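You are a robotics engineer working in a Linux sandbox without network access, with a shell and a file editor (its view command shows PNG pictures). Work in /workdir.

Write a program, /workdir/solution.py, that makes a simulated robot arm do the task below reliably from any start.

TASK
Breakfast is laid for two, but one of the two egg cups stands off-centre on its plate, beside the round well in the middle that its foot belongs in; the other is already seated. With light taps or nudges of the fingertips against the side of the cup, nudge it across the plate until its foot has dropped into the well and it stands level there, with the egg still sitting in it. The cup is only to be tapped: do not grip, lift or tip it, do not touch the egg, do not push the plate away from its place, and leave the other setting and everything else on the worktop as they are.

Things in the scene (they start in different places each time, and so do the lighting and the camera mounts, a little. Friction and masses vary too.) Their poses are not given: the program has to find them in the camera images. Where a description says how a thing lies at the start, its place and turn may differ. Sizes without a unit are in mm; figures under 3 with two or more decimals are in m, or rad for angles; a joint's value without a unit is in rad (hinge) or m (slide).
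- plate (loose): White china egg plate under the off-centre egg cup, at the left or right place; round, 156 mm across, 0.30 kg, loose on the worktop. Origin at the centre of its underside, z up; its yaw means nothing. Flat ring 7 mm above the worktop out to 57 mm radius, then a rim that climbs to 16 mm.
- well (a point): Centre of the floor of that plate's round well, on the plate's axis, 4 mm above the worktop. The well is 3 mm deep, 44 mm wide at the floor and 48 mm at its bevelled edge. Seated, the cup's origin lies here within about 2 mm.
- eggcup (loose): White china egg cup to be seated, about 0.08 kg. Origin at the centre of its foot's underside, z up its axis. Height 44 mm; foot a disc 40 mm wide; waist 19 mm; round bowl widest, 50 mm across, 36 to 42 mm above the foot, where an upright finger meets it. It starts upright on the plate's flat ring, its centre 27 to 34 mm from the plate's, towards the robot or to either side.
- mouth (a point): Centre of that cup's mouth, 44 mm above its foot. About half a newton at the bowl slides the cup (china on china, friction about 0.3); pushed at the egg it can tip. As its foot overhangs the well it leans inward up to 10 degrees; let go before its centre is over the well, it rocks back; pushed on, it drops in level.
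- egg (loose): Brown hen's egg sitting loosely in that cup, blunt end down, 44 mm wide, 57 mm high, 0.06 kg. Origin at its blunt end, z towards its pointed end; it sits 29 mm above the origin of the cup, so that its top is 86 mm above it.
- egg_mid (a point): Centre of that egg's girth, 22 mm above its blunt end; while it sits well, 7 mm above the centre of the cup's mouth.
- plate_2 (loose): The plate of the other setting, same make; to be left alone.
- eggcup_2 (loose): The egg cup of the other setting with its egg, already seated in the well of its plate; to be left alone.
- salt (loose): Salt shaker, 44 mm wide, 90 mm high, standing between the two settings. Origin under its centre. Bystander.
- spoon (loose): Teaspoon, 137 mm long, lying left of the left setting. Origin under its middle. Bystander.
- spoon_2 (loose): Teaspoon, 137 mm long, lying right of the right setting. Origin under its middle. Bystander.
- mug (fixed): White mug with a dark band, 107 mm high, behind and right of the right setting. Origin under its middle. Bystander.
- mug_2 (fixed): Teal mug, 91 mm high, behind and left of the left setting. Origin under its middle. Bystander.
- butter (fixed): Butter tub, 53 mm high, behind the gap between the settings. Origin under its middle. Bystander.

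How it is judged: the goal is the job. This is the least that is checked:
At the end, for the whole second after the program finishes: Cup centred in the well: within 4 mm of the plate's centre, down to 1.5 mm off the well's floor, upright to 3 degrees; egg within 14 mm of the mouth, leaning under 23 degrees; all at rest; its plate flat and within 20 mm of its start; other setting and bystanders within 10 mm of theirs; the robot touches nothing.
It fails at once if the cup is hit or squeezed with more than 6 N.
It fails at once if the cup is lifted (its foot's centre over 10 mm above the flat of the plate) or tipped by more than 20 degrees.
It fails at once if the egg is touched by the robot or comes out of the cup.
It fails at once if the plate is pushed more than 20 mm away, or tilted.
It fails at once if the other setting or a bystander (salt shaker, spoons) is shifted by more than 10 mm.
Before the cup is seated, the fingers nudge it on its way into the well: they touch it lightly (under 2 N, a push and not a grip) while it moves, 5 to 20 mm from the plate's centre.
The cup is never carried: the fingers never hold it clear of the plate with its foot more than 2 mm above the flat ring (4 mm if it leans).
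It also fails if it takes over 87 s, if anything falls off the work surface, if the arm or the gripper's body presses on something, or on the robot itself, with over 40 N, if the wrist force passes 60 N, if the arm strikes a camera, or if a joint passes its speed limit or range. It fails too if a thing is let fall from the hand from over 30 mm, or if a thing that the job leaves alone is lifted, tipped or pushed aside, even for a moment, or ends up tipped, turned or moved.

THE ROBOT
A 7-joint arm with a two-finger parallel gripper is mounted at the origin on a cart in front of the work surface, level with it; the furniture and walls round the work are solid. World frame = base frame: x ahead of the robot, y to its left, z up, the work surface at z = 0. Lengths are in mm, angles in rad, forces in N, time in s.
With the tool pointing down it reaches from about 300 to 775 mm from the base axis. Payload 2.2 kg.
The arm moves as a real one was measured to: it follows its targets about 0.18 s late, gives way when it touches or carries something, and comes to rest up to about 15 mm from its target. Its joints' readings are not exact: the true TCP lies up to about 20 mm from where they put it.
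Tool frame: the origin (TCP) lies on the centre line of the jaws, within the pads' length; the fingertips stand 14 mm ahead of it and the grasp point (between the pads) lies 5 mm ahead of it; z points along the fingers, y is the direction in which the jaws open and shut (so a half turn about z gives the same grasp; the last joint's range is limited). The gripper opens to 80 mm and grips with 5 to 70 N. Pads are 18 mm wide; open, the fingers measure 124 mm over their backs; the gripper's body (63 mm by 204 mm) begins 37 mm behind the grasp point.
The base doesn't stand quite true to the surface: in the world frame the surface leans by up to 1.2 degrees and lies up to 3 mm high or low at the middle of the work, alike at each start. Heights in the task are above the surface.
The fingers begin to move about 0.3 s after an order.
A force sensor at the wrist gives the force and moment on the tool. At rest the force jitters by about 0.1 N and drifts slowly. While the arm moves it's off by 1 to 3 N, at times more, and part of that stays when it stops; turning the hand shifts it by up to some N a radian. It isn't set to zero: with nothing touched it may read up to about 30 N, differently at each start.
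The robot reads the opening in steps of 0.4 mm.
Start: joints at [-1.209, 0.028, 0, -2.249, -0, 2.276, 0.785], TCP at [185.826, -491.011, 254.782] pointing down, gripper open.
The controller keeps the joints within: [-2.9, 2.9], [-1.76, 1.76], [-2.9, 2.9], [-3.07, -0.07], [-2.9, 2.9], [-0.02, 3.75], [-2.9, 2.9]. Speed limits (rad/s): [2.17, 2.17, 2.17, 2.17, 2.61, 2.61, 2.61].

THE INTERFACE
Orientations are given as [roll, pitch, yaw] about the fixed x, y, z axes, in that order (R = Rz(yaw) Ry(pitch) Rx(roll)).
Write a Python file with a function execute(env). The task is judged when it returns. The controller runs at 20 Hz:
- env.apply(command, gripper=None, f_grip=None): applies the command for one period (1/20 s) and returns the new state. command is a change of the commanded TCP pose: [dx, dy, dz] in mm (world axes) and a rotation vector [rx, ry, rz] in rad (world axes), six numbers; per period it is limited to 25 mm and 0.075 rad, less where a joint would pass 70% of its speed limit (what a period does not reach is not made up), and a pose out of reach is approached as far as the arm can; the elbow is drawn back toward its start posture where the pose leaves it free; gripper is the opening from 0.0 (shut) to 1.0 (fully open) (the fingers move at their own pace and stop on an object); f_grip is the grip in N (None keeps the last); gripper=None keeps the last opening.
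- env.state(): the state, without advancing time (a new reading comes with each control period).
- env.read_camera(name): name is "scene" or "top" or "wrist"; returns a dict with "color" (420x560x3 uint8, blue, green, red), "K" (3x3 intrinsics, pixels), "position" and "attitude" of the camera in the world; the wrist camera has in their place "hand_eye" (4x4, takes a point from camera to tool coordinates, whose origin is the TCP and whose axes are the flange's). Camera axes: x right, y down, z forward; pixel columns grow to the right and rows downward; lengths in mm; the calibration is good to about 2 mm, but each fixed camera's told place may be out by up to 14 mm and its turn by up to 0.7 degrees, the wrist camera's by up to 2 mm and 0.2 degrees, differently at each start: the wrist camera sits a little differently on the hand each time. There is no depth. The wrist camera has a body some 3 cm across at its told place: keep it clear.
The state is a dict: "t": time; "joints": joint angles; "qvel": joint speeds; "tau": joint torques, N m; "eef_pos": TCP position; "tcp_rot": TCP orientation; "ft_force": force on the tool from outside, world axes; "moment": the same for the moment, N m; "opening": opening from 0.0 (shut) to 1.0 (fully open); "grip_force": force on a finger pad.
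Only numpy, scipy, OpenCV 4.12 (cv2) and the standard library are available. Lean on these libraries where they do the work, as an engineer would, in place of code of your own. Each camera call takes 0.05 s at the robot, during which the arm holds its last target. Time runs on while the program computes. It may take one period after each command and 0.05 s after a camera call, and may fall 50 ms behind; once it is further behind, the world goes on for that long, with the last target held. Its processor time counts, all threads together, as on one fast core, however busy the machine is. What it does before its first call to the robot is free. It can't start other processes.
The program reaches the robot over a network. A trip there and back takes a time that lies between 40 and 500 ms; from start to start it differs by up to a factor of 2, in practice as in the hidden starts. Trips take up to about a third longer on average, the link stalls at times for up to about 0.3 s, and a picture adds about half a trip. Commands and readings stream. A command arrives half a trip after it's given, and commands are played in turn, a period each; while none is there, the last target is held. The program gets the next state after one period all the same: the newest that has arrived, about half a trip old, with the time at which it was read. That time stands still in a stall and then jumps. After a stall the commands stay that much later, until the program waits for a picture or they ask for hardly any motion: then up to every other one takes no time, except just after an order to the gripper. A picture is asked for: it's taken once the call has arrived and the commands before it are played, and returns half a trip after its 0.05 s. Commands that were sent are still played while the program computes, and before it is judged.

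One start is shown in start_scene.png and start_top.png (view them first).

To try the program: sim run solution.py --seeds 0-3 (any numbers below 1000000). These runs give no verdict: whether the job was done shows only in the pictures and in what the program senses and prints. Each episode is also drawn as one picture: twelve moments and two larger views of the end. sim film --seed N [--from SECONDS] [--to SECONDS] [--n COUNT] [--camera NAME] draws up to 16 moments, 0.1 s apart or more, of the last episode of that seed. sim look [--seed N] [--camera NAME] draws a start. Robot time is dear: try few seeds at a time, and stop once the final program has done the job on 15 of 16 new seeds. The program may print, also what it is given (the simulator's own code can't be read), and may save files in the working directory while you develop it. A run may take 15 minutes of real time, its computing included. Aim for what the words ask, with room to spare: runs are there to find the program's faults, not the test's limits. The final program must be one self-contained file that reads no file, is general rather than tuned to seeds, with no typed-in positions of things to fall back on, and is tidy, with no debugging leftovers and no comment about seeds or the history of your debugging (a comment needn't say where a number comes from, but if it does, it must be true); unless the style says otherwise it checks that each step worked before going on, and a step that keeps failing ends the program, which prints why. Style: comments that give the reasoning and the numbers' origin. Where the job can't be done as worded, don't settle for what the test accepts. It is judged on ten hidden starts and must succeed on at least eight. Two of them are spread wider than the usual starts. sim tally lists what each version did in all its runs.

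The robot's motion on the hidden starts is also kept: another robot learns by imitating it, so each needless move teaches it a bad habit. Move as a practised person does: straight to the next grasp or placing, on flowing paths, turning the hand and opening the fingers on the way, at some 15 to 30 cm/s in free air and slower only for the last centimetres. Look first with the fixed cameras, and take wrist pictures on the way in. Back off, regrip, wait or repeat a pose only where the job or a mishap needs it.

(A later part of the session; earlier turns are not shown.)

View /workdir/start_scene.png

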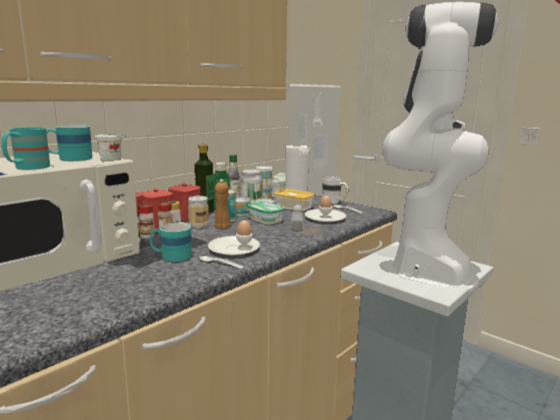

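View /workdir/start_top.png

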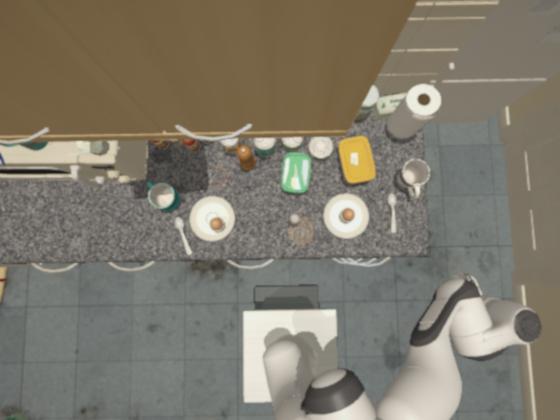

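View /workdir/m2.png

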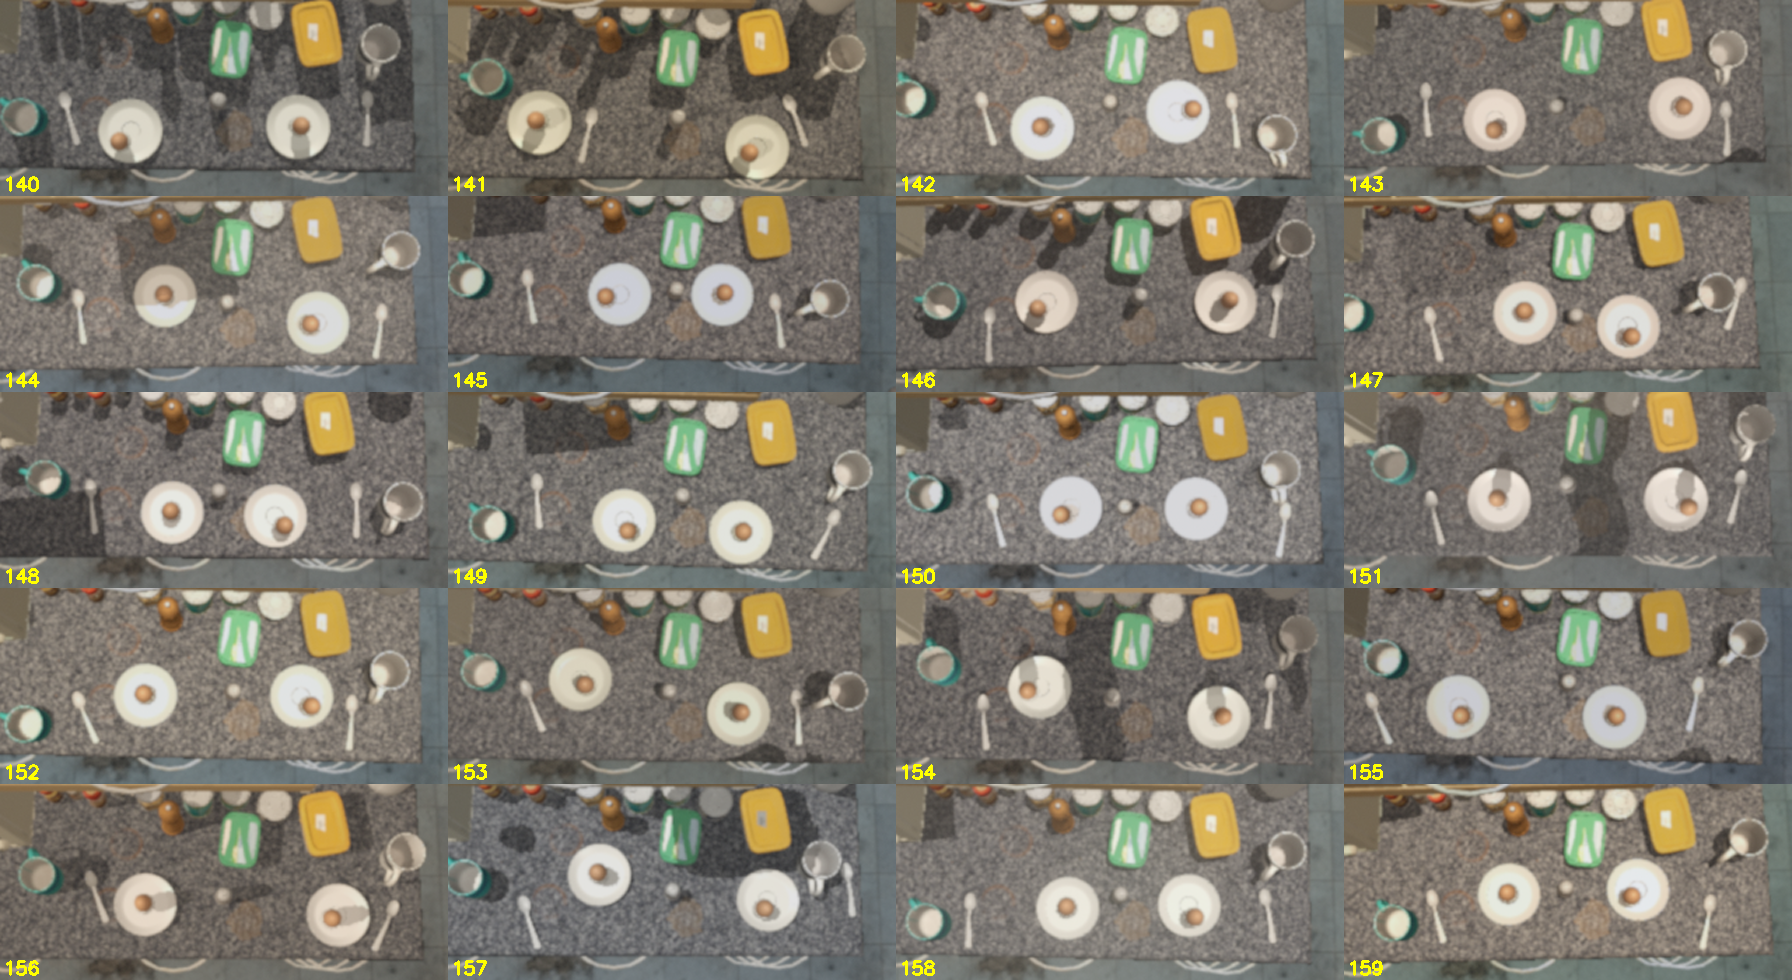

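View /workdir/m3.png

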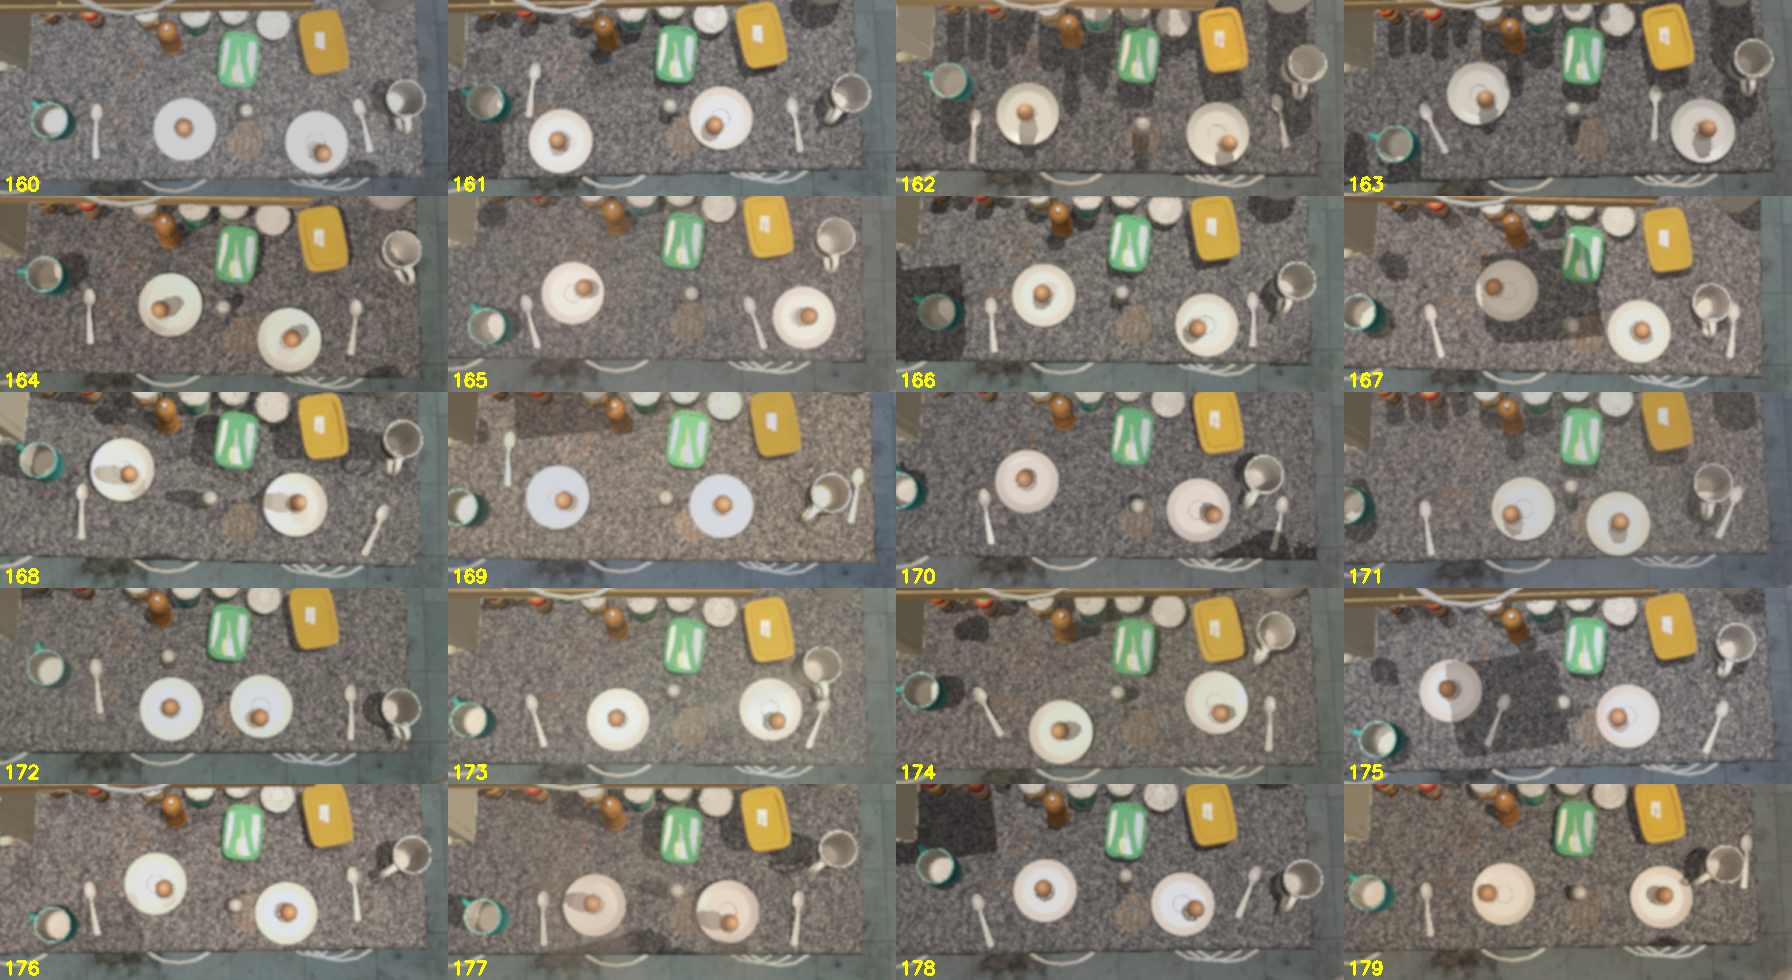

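```bash
cd /workdir; cat > kin.py <<'E'
import numpy as np
from scipy.spatial.transform import Rotation as Ro
DH=[(0,333,0),(0,0,-np.pi/2),(0,316,np.pi/2),(82.5,0,np.pi/2),(-82.5,384,-np.pi/2),(0,0,np.pi/2),(88,0,np.pi/2)]
def fk(q,L=107+96.5,all=False):
    T=np.eye(4);Ts=[]
    for (a,d,al),t in zip(DH,q):
        ca,sa,c,s=np.cos(al),np.sin(al),np.cos(t),np.sin(t)
        T=T@np.array([[c,-s,0,a],[s*ca,c*ca,-sa,-d*sa],[s*sa,c*sa,ca,d*ca],[0,0,0,1]]);Ts.append(T)
    E=np.eye(4);E[:3,:3]=Ro.from_euler('z',-np.pi/4).as_matrix();E[2,3]=L
    return (T@E,Ts) if all else T@E
def jac(q):
    T,Ts=fk(q,all=True)
    return T,np.array([np.r_[np.cross(t[:3,2],T[:3,3]-t[:3,3])/1000,t[:3,2]] for t in Ts]).T
q0=np.array([-1.209, 0.028, 0, -2.249, -0, 2.276, 0.785])
def ik(p,R,q):
    q=q.copy()
    for i in range(100):
        T,J=jac(q);e=np.r_[(p-T[:3,3])/1000,Ro.from_matrix(R@T[:3,:3].T).as_rotvec()]
        P=np.linalg.pinv(J); n=np.zeros(7);n[2]=-q[2]
        q+=.5*P@e+(np.eye(7)-P@J)@n*.5
    return q
if __name__=='__main__':
    np.set_printoptions(precision=2,suppress=True)
    print(fk(q0))
    for (x,y) in[(400,340),(400,250),(480,200),(400,-250)]:
      for yaw in(-105,-90,-70,0,90,105):
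        for al in (7,20):
          R=Ro.from_euler('ZYX',[yaw,-al,180],degrees=True).as_matrix()
          d=np.array([np.cos(np.radians(yaw)),np.sin(np.radians(yaw)),0])
          q=q0.copy();q[0]=np.arctan2(y,x);q[6]=.785+q[0]-np.radians(yaw)
          print(x,y,yaw,al,ik(np.array([x,y,55])-75*d,R,q))
E
python3 kin.py
cat > topdet.py <<'E'
import numpy as np, cv2
from scipy.spatial.transform import Rotation as Ro
from scipy import ndimage as ndi
import pickle
cam0=pickle.load(open('d/p_353712.pkl','rb'))['top']
if __name__=='__main__':
    ims=[]
    for s in (102,116,117,123,135,154,170,111,132,179,127,161):
        a=cv2.imread(f'looks/top_{s}.png')[165:260,240:430]
        ims.append(cv2.resize(a,None,fx=3.3,fy=3.3,interpolation=cv2.INTER_CUBIC))
    cv2.imwrite('m.png',np.vstack([np.hstack(ims[i:i+3]) for i in range(0,12,3)]))
E
python3 topdet.py
```

View /workdir/m.png

```text
[[   0.35   -0.94   -0.    185.76]
 [  -0.94   -0.35    0.   -490.83]
 [  -0.     -0.     -1.    256.55]
 [   0.      0.      0.      1.  ]]
400 340 -105 7 [ 0.79  0.6  -0.   -1.97 -0.1   2.47  3.48]
400 340 -105 20 [ 0.82  0.69 -0.   -1.79 -0.2   2.16  3.57]
400 340 -90 7 [ 0.82  0.57 -0.   -2.03 -0.14  2.51  3.29]
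400 340 -90 20 [ 0.86  0.64 -0.   -1.88 -0.29  2.23  3.42]
400 340 -70 7 [ 0.84  0.52 -0.   -2.13 -0.21  2.59  3.03]
400 340 -70 20 [ 0.89  0.57 -0.   -2.03 -0.43  2.36  3.24]
400 340 0 7 [ 0.77  0.36 -0.   -2.51 -0.43  2.94  1.97]
400 340 0 20 [ 0.73  0.37 -0.   -2.45 -1.33  2.9   2.81]
400 340 90 7 [ 0.61  0.37  0.   -2.47  0.41  2.89 -0.57]
400 340 90 20 [ 0.63  0.38  0.   -2.43  1.16  2.84 -1.27]
400 340 105 7 [ 0.58  0.4   0.   -2.39  0.37  2.82 -0.82]
400 340 105 20 [ 0.56  0.41  0.   -2.36  0.92  2.72 -1.34]
400 250 -105 7 [ 0.66  0.48 -0.   -2.21 -0.14  2.58  3.4 ]
400 250 -105 20 [ 0.7   0.55 -0.   -2.05 -0.26  2.29  3.52]
400 250 -90 7 [ 0.69  0.45 -0.   -2.27 -0.19  2.63  3.22]
400 250 -90 20 [ 0.74  0.5  -0.   -2.14 -0.37  2.37  3.4 ]
400 250 -70 7 [ 0.71  0.4  -0.   -2.37 -0.28  2.71  2.97]
400 250 -70 20 [ 0.76  0.44 -0.   -2.28 -0.54  2.49  3.24]
400 250 0 7 [ 0.56  0.27 -0.   -2.68 -0.66  3.04  1.99]
400 250 0 20 [ 0.53  0.29 -0.   -2.57 -1.72  2.97  3.01]
400 250 90 7 [ 0.46  0.31  0.   -2.59  0.52  2.92 -0.83]
400 250 90 20 [ 0.44  0.31  0.   -2.53  1.16  2.8  -1.46]
400 250 105 7 [ 0.42  0.34  0.   -2.52  0.43  2.85 -1.03]
400 250 105 20 [ 0.39  0.35  0.   -2.46  0.91  2.7  -1.51]
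480 200 -105 7 [ 0.51  0.56 -0.   -2.07 -0.15  2.53  3.26]
480 200 -105 20 [ 0.55  0.62 -0.   -1.92 -0.31  2.26  3.4 ]
480 200 -90 7 [ 0.53  0.52 -0.   -2.14 -0.2   2.59  3.06]
480 200 -90 20 [ 0.58  0.57 -0.   -2.03 -0.42  2.35  3.27]
480 200 -70 7 [ 0.54  0.47 -0.   -2.25 -0.27  2.68  2.8 ]
480 200 -70 20 [ 0.59  0.49 -0.   -2.18 -0.59  2.5   3.11]
480 200 0 7 [ 0.41  0.33 -0.   -2.58 -0.4   3.02  1.58]
480 200 0 20 [ 0.77  0.44 -0.03 -2.54  1.16  3.38  0.35]
480 200 90 7 [ 0.27  0.4   0.   -2.4   0.37  2.81 -0.87]
480 200 90 20 [ 0.24  0.41  0.   -2.36  0.89  2.7  -1.37]
480 200 105 7 [ 0.25  0.44  0.   -2.31  0.31  2.73 -1.08]
480 200 105 20 [ 0.21  0.46  0.   -2.26  0.7   2.58 -1.46]
400 -250 -105 7 [-0.42  0.34 -0.   -2.52 -0.43  2.85  2.6 ]
400 -250 -105 20 [-0.39  0.35 -0.   -2.46 -0.91  2.7   3.08]
400 -250 -90 7 [-0.46  0.31 -0.   -2.59 -0.52  2.92  2.4 ]
400 -250 -90 20 [-0.44  0.31 -0.   -2.53 -1.16  2.8   3.03]
400 -250 -70 7 [-0.53  0.28 -0.   -2.66 -0.63  3.01  2.1 ]
400 -250 -70 20 [-0.55  0.29 -0.   -2.57 -1.58  2.93  3.01]
400 -250 0 7 [-0.56  0.27  0.   -2.68  0.66  3.04 -0.42]
400 -250 0 20 [-0.53  0.29  0.   -2.57  1.72  2.97 -1.44]
400 -250 90 7 [-0.69  0.45  0.   -2.27  0.19  2.63 -1.65]
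400 -250 90 20 [-0.74  0.5   0.   -2.14  0.37  2.37 -1.83]
400 -250 105 7 [-0.66  0.48  0.   -2.21  0.14  2.58 -1.83]
400 -250 105 20 [-0.7   0.55  0.   -2.05  0.26  2.29 -1.95]
```

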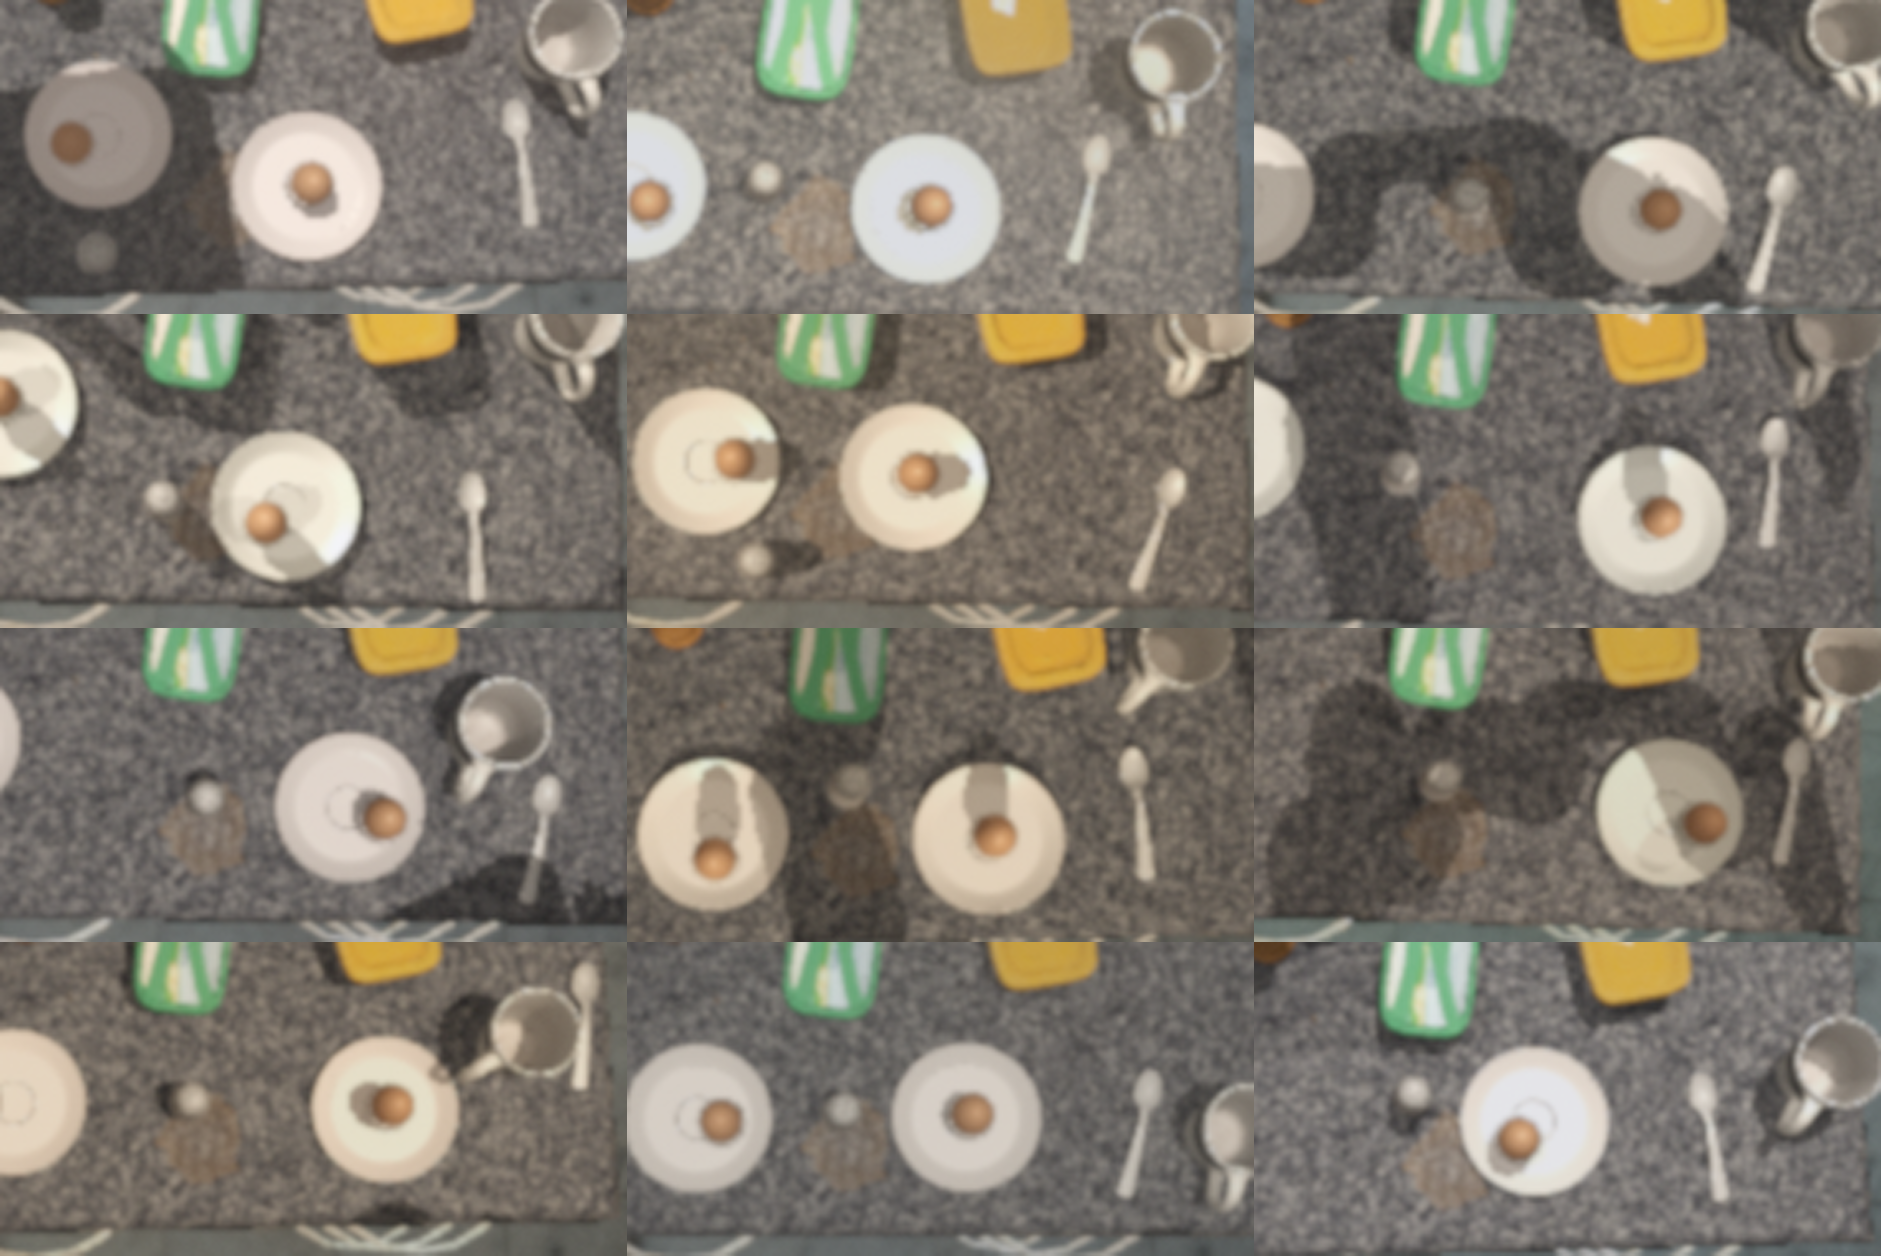

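```bash
cd /workdir; cat > base.py <<'E'
import numpy as np, cv2, pickle
from scipy import ndimage as ndi
from scipy.spatial.transform import Rotation as Ro
from scipy.optimize import least_squares
def unit(a): return np.stack([np.cos(a),np.sin(a),np.zeros_like(a)],-1)
class View:
    def __init__(s,img,K,R,p): s.img,s.K,s.R,s.p=img,K,R,p
    def project(s,P):
        c=(P-s.p)@s.R@s.K.T
        return c[...,:2]/c[...,2:]
    def plan(s,z,corner,size,step):
        A=np.array([[0,step,corner[0]-s.p[0]],[step,0,corner[1]-s.p[1]],[0,0,z-s.p[2]]])
        return cv2.warpPerspective(s.img,s.K@s.R.T@A,(int(size[1]/step),int(size[0]/step)),flags=cv2.INTER_LINEAR|cv2.WARP_INVERSE_MAP).astype(np.float32)
def fixed(c): return View(c['color'],c['K'],Ro.from_euler('xyz',c['attitude']).as_matrix(),np.array(c['position']))
def ring(gray,r,w,cap,n=36):
    sc=np.zeros_like(gray);m=int(r+w+2);g=np.pad(gray,m,mode='edge');H,W=gray.shape
    for a in np.arange(n)*2*np.pi/n:
        (i,j),(k,l)=[(m+round(q*np.cos(a)),m+round(q*np.sin(a))) for q in (r-w,r+w)]
        sc+=np.minimum(g[i:i+H,j:j+W]-g[k:k+H,l:l+W],cap)
    return sc/(n*cap)
def settings(v):
    corner=np.array([200.,-650]);size=(560,1300);st=3.
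    g=np.log(v.plan(16,corner,size,st).mean(2)+8)
    sc=ring(g,78/st,2,.35)
    out=[]
    for k in range(3):
        ij=np.array(np.unravel_index(sc.argmax(),sc.shape));s=sc.max()
        w=sc[ij[0]-3:ij[0]+4,ij[1]-3:ij[1]+4]
        c=corner+st*(ij-3+np.array(ndi.center_of_mass(np.maximum(w-.8*s,0))))
        cv2.circle(sc,(int(ij[1]),int(ij[0])),40,0,-1)
        e=v.plan(58,c-66,(132,132),1.5)
        br=(e[...,2]-e[...,0])/(e.sum(2)+30)
        rr=np.hypot(*(np.indices(br.shape)*1.5-66))
        br=(br-np.median(br[rr<64]))*(rr<64)
        top=np.percentile(br,96)
        lab,n=ndi.label(br>top/2)
        if n==0: continue
        m=lab==np.bincount(lab.ravel())[1:].argmax()+1
        egg=c-66+1.5*np.array(ndi.center_of_mass(m))
        out.append((s,c,egg,top,np.sqrt(m.sum()/np.pi)*1.5))
    return out
E
cat > t1.py <<'E'
from base import *
import time
np.set_printoptions(precision=1,suppress=True)
c=pickle.load(open('d/p_353712.pkl','rb'))['top']
for s in range(100,180):
    c['color']=cv2.imread(f'looks/top_{s}.png');t=time.process_time()
    o=settings(fixed(c));t=time.process_time()-t
    o2=sorted(o[:2],key=lambda a:-np.linalg.norm(a[1]-a[2]))
    d=o2[0][1]-o2[0][2]
    print(s,'%.3f'%t,[round(float(a[0]),2) for a in o],o2[0][1],'yaw %.0f'%np.degrees(np.arctan2(d[1],d[0])),['%.1f'%np.linalg.norm(a[1]-a[2]) for a in o2],['%.2f %.1f'%a[3:] for a in o])
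E
python3 t1.py
```

```text
100 0.017 [0.99, 0.98, 0.37] [457.  242.5] yaw -106 ['28.6', '0.4'] ['0.15 20.2', '0.11 19.9', '0.00 13.3']
101 0.013 [1.0, 1.0, 0.38] [ 426.9 -269.9] yaw -17 ['26.2', '0.6'] ['0.16 19.7', '0.15 19.6', '0.02 29.5']
102 0.012 [1.0, 0.93, 0.42] [474.7  82.3] yaw -64 ['29.2', '0.8'] ['0.12 19.9', '0.12 19.9', '0.02 33.8']
103 0.013 [1.0, 1.0, 0.37] [ 380.1 -288.9] yaw 34 ['28.5', '1.3'] ['0.16 20.2', '0.16 19.6', '0.01 16.3']
104 0.015 [1.0, 1.0, 0.54] [412.3 166.9] yaw -67 ['33.7', '2.8'] ['0.14 19.8', '0.14 20.1', '0.00 29.5']
105 0.015 [1.0, 0.99, 0.46] [478.3 224.9] yaw 4 ['28.8', '2.1'] ['0.16 19.9', '0.16 19.8', '0.04 35.6']
106 0.013 [1.0, 1.0, 0.52] [ 386.9 -209.8] yaw -35 ['24.5', '2.5'] ['0.14 19.8', '0.14 20.0', '0.02 37.4']
107 0.021 [1.0, 0.96, 0.37] [391.6 173.7] yaw 64 ['30.6', '1.5'] ['0.16 20.2', '0.15 19.6', '0.15 21.8']
108 0.015 [1.0, 1.0, 0.41] [494.9 220.1] yaw -26 ['29.6', '1.4'] ['0.14 20.3', '0.15 19.8', '0.11 41.7']
109 0.016 [1.0, 1.0, 0.39] [ 401.1 -282.6] yaw -25 ['30.9', '1.8'] ['0.14 20.1', '0.14 20.2', '0.03 34.8']
110 0.015 [1.0, 1.0, 0.46] [ 421.2 -245.2] yaw -10 ['28.4', '2.1'] ['0.14 19.6', '0.14 20.1', '0.02 36.4']
111 0.015 [1.0, 1.0, 0.44] [399.6  96.2] yaw 6 ['26.5', '2.4'] ['0.13 20.5', '0.13 20.2', '0.02 37.5']
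112 0.008 [1.0, 1.0, 0.48] [434. 206.] yaw -83 ['31.3', '1.8'] ['0.15 20.2', '0.16 20.3', '0.02 31.3']
113 0.008 [1.0, 0.99, 0.38] [460.8 150. ] yaw 28 ['31.4', '0.5'] ['0.15 19.5', '0.15 19.3', '0.02 33.4']
114 0.008 [1.0, 1.0, 0.37] [ 421.2 -210.7] yaw 29 ['26.0', '1.0'] ['0.17 20.5', '0.17 20.6', '0.00 11.1']
115 0.008 [1.0, 1.0, 0.39] [ 382.8 -126.5] yaw 60 ['28.4', '0.8'] ['0.17 20.0', '0.17 20.0', '0.04 35.4']
116 0.009 [1.0, 1.0, 0.31] [422.7 181.8] yaw 50 ['29.6', '1.4'] ['0.16 20.0', '0.16 20.1', '0.14 22.5']
117 0.009 [1.0, 0.96, 0.45] [413.3 199.6] yaw -34 ['31.1', '1.8'] ['0.14 19.6', '0.15 19.7', '0.02 32.6']
118 0.008 [1.0, 1.0, 0.4] [ 375.3 -229.1] yaw -41 ['31.1', '1.8'] ['0.16 19.9', '0.16 19.7', '0.02 32.6']
119 0.008 [1.0, 1.0, 0.41] [444.7 246.1] yaw -49 ['32.7', '1.4'] ['0.15 19.3', '0.16 19.6', '0.02 30.2']
120 0.010 [1.0, 0.99, 0.39] [472.2 171.3] yaw 41 ['31.5', '0.9'] ['0.16 19.9', '0.16 19.9', '0.02 34.2']
121 0.010 [1.0, 1.0, 0.45] [416.5 273.9] yaw 3 ['24.5', '2.8'] ['0.13 19.7', '0.13 19.6', '0.02 37.6']
122 0.008 [1.0, 1.0, 0.36] [424.5 193.5] yaw -45 ['31.8', '0.8'] ['0.14 19.6', '0.16 20.4', '0.01 27.6']
123 0.010 [1.0, 1.0, 0.49] [ 411.  -111.8] yaw -52 ['31.7', '0.8'] ['0.13 20.2', '0.13 19.9', '0.02 31.6']
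124 0.009 [1.0, 1.0, 0.38] [ 401.8 -104.2] yaw 53 ['26.8', '1.6'] ['0.17 19.2', '0.17 19.6', '0.03 34.4']
125 0.008 [1.0, 1.0, 0.39] [485.8 214.5] yaw -79 ['27.9', '1.9'] ['0.16 19.8', '0.16 20.2', '0.04 35.4']
126 0.008 [1.0, 1.0, 0.4] [444.9 273.7] yaw 74 ['29.3', '0.7'] ['0.17 20.3', '0.18 20.2', '0.02 32.4']
127 0.009 [1.0, 1.0, 0.36] [431.1 111.4] yaw 76 ['26.1', '1.6'] ['0.13 19.8', '0.13 19.6', '0.02 32.5']
128 0.010 [1.0, 1.0, 0.4] [ 469.5 -149.2] yaw 12 ['27.8', '2.2'] ['0.13 19.8', '0.13 20.0', '0.02 36.7']
129 0.008 [1.0, 1.0, 0.51] [ 367.5 -142.9] yaw 90 ['29.3', '0.2'] ['0.16 20.3', '0.16 20.0', '0.02 26.8']
130 0.008 [0.99, 0.99, 0.42] [ 426.2 -148.9] yaw -9 ['26.4', '0.6'] ['0.15 19.9', '0.15 20.0', '0.01 14.4']
131 0.009 [1.0, 1.0, 0.43] [496.3 264.5] yaw -61 ['32.0', '2.2'] ['0.17 20.1', '0.18 19.1', '0.12 42.4']
132 0.008 [1.0, 1.0, 0.41] [ 416.5 -249. ] yaw 61 ['29.3', '1.2'] ['0.15 20.2', '0.15 20.5', '0.02 37.5']
133 0.010 [1.0, 1.0, 0.42] [449.1 191.1] yaw -2 ['29.2', '1.3'] ['0.15 19.9', '0.15 20.3', '0.02 28.8']
134 0.010 [1.0, 1.0, 0.35] [ 435.9 -204.6] yaw 49 ['26.4', '2.5'] ['0.17 20.4', '0.17 21.0', '0.02 34.2']
135 0.009 [1.0, 1.0, 0.39] [461.8 103. ] yaw 85 ['31.8', '0.6'] ['0.13 20.1', '0.13 19.9', '0.02 33.0']
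136 0.008 [0.99, 0.99, 0.32] [480.  221.8] yaw -45 ['31.3', '1.3'] ['0.16 19.4', '0.16 19.6', '0.02 21.9']
137 0.009 [1.0, 1.0, 0.45] [420.5 262.4] yaw 38 ['29.8', '1.2'] ['0.18 20.5', '0.18 20.4', '0.05 33.9']
138 0.008 [1.0, 1.0, 0.35] [410.5 124.4] yaw 85 ['31.3', '1.5'] ['0.12 19.4', '0.12 19.5', '0.02 31.2']
139 0.009 [1.0, 1.0, 0.37] [412.2 204.3] yaw -91 ['31.9', '2.0'] ['0.17 19.8', '0.16 19.9', '0.01 24.2']
140 0.010 [1.0, 1.0, 0.41] [399.4 243.3] yaw -38 ['33.4', '0.7'] ['0.13 20.0', '0.14 20.0', '0.02 35.1']
141 0.010 [1.0, 1.0, 0.48] [ 351.7 -193.9] yaw -63 ['30.3', '2.0'] ['0.14 20.6', '0.13 20.6', '0.02 27.9']
142 0.010 [1.0, 1.0, 0.36] [ 438.9 -129.6] yaw 95 ['30.6', '2.9'] ['0.17 19.9', '0.17 19.6', '0.04 37.5']
143 0.010 [1.0, 1.0, 0.41] [424.7 193.2] yaw 7 ['26.3', '0.9'] ['0.13 19.6', '0.13 19.8', '0.02 34.7']
144 0.010 [1.0, 1.0, 0.33] [ 401.  -217.9] yaw -79 ['28.1', '0.4'] ['0.15 20.5', '0.12 19.6', '0.02 32.8']
145 0.010 [1.0, 1.0, 0.35] [478.1 141.2] yaw -72 ['32.2', '0.5'] ['0.19 19.4', '0.19 19.5', '0.02 32.6']
146 0.010 [1.0, 1.0, 0.45] [460.7 193. ] yaw -40 ['27.2', '1.2'] ['0.12 19.8', '0.12 19.8', '0.02 30.4']
147 0.010 [1.0, 1.0, 0.39] [ 393.4 -135.1] yaw -2 ['26.2', '0.6'] ['0.16 19.9', '0.16 20.2', '0.02 28.2']
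148 0.008 [1.0, 1.0, 0.41] [ 409.7 -113.3] yaw 30 ['29.8', '0.8'] ['0.16 20.0', '0.15 19.6', '0.02 28.0']
149 0.007 [1.0, 1.0, 0.38] [402.6 131.3] yaw 23 ['29.2', '1.3'] ['0.15 19.6', '0.16 19.6', '0.02 30.3']
150 0.008 [1.0, 0.99, 0.42] [434.6 134.4] yaw -45 ['27.4', '1.6'] ['0.16 20.2', '0.16 20.1', '0.03 34.3']
151 0.008 [1.0, 1.0, 0.4] [ 446.8 -253.7] yaw 42 ['29.0', '1.3'] ['0.12 19.7', '0.12 20.3', '0.02 36.5']
152 0.008 [1.0, 1.0, 0.37] [ 446.5 -178.9] yaw 28 ['30.6', '1.4'] ['0.17 20.4', '0.17 20.2', '0.04 35.9']
153 0.008 [1.0, 1.0, 0.4] [496.1 237.5] yaw 43 ['23.9', '2.7'] ['0.13 20.2', '0.13 20.0', '0.01 31.3']
154 0.008 [1.0, 1.0, 0.47] [476.4 209.6] yaw -65 ['26.8', '1.7'] ['0.14 19.9', '0.14 19.8', '0.02 36.7']
155 0.008 [1.0, 1.0, 0.39] [429.3 283.1] yaw 33 ['28.3', '2.7'] ['0.17 20.5', '0.18 21.0', '0.05 34.0']
156 0.010 [1.0, 1.0, 0.5] [ 389.  -266.4] yaw -70 ['25.7', '1.8'] ['0.14 20.0', '0.14 19.5', '0.02 38.3']
157 0.008 [1.0, 1.0, 0.55] [ 427.1 -223.1] yaw -37 ['28.9', '1.6'] ['0.13 20.0', '0.13 19.8', '0.02 38.6']
158 0.008 [1.0, 0.99, 0.47] [ 414.6 -157.1] yaw 10 ['30.8', '1.7'] ['0.13 19.5', '0.12 19.6', '0.00 28.3']
159 0.008 [0.99, 0.98, 0.38] [ 453.6 -160.1] yaw -52 ['30.4', '1.2'] ['0.18 20.1', '0.17 19.7', '0.02 29.9']
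160 0.008 [1.0, 0.99, 0.33] [ 361.6 -212.8] yaw 10 ['26.9', '2.7'] ['0.14 19.9', '0.14 19.9', '0.02 20.7']
161 0.010 [1.0, 1.0, 0.48] [ 424.2 -107.7] yaw -47 ['30.8', '1.2'] ['0.15 20.0', '0.15 20.2', '0.02 32.7']
162 0.009 [1.0, 1.0, 0.47] [ 383.5 -226.9] yaw 31 ['29.5', '1.0'] ['0.13 20.3', '0.13 19.9', '0.02 36.3']
163 0.008 [1.0, 1.0, 0.45] [491.8 232.4] yaw 48 ['29.8', '2.7'] ['0.14 20.0', '0.14 20.4', '0.02 29.8']
164 0.009 [1.0, 1.0, 0.44] [452.  145.2] yaw -54 ['25.6', '1.9'] ['0.16 20.7', '0.15 20.2', '0.03 32.8']
165 0.009 [1.0, 1.0, 0.4] [482.8 256.5] yaw 102 ['34.0', '1.3'] ['0.12 20.1', '0.12 20.0', '0.02 34.4']
166 0.007 [1.0, 1.0, 0.47] [ 394.8 -199.5] yaw -74 ['32.6', '1.4'] ['0.15 20.3', '0.15 20.0', '0.02 30.4']
167 0.007 [1.0, 0.98, 0.43] [486.6 161.7] yaw -99 ['29.7', '0.3'] ['0.15 19.9', '0.14 19.5', '0.02 32.2']
168 0.009 [1.0, 1.0, 0.48] [531.  261.9] yaw 51 ['28.5', '0.9'] ['0.14 20.0', '0.15 20.6', '0.02 24.2']
169 0.010 [1.0, 0.98, 0.4] [463.  294.1] yaw 63 ['26.5', '1.0'] ['0.17 20.5', '0.18 20.3', '0.05 35.6']
170 0.010 [1.0, 1.0, 0.37] [ 422.6 -180.1] yaw 62 ['30.5', '1.9'] ['0.14 20.4', '0.14 20.0', '0.02 33.1']
171 0.008 [1.0, 1.0, 0.35] [431.8 122.8] yaw -59 ['31.6', '1.9'] ['0.14 20.3', '0.15 20.7', '0.02 34.0']
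172 0.009 [1.0, 1.0, 0.39] [424. -79.] yaw -19 ['31.6', '1.0'] ['0.18 19.7', '0.18 19.8', '0.02 28.5']
173 0.010 [1.0, 0.99, 0.35] [ 413.3 -228.9] yaw 10 ['30.7', '1.7'] ['0.14 19.1', '0.14 19.4', '0.02 32.6']
174 0.008 [1.0, 1.0, 0.46] [ 431.1 -224.6] yaw 1 ['29.3', '2.7'] ['0.15 20.0', '0.14 20.8', '0.03 31.6']
175 0.008 [1.0, 0.96, 0.4] [ 399.  -133.3] yaw -81 ['30.0', '0.9'] ['0.15 20.2', '0.15 19.2', '0.03 32.9']
176 0.009 [1.0, 1.0, 0.37] [474.5 180.9] yaw 55 ['30.3', '2.5'] ['0.17 19.7', '0.17 19.8', '0.02 32.1']
177 0.010 [0.98, 0.97, 0.49] [ 399.8 -123.8] yaw -5 ['28.7', '1.8'] ['0.11 19.9', '0.10 20.2', '0.02 19.6']
178 0.009 [1.0, 1.0, 0.41] [ 418.1 -141.4] yaw 57 ['27.3', '0.6'] ['0.17 19.9', '0.16 19.5', '0.01 12.2']
179 0.008 [1.0, 1.0, 0.46] [449.1 171.2] yaw -89 ['34.1', '2.4'] ['0.14 19.9', '0.14 20.2', '0.02 32.3']
```

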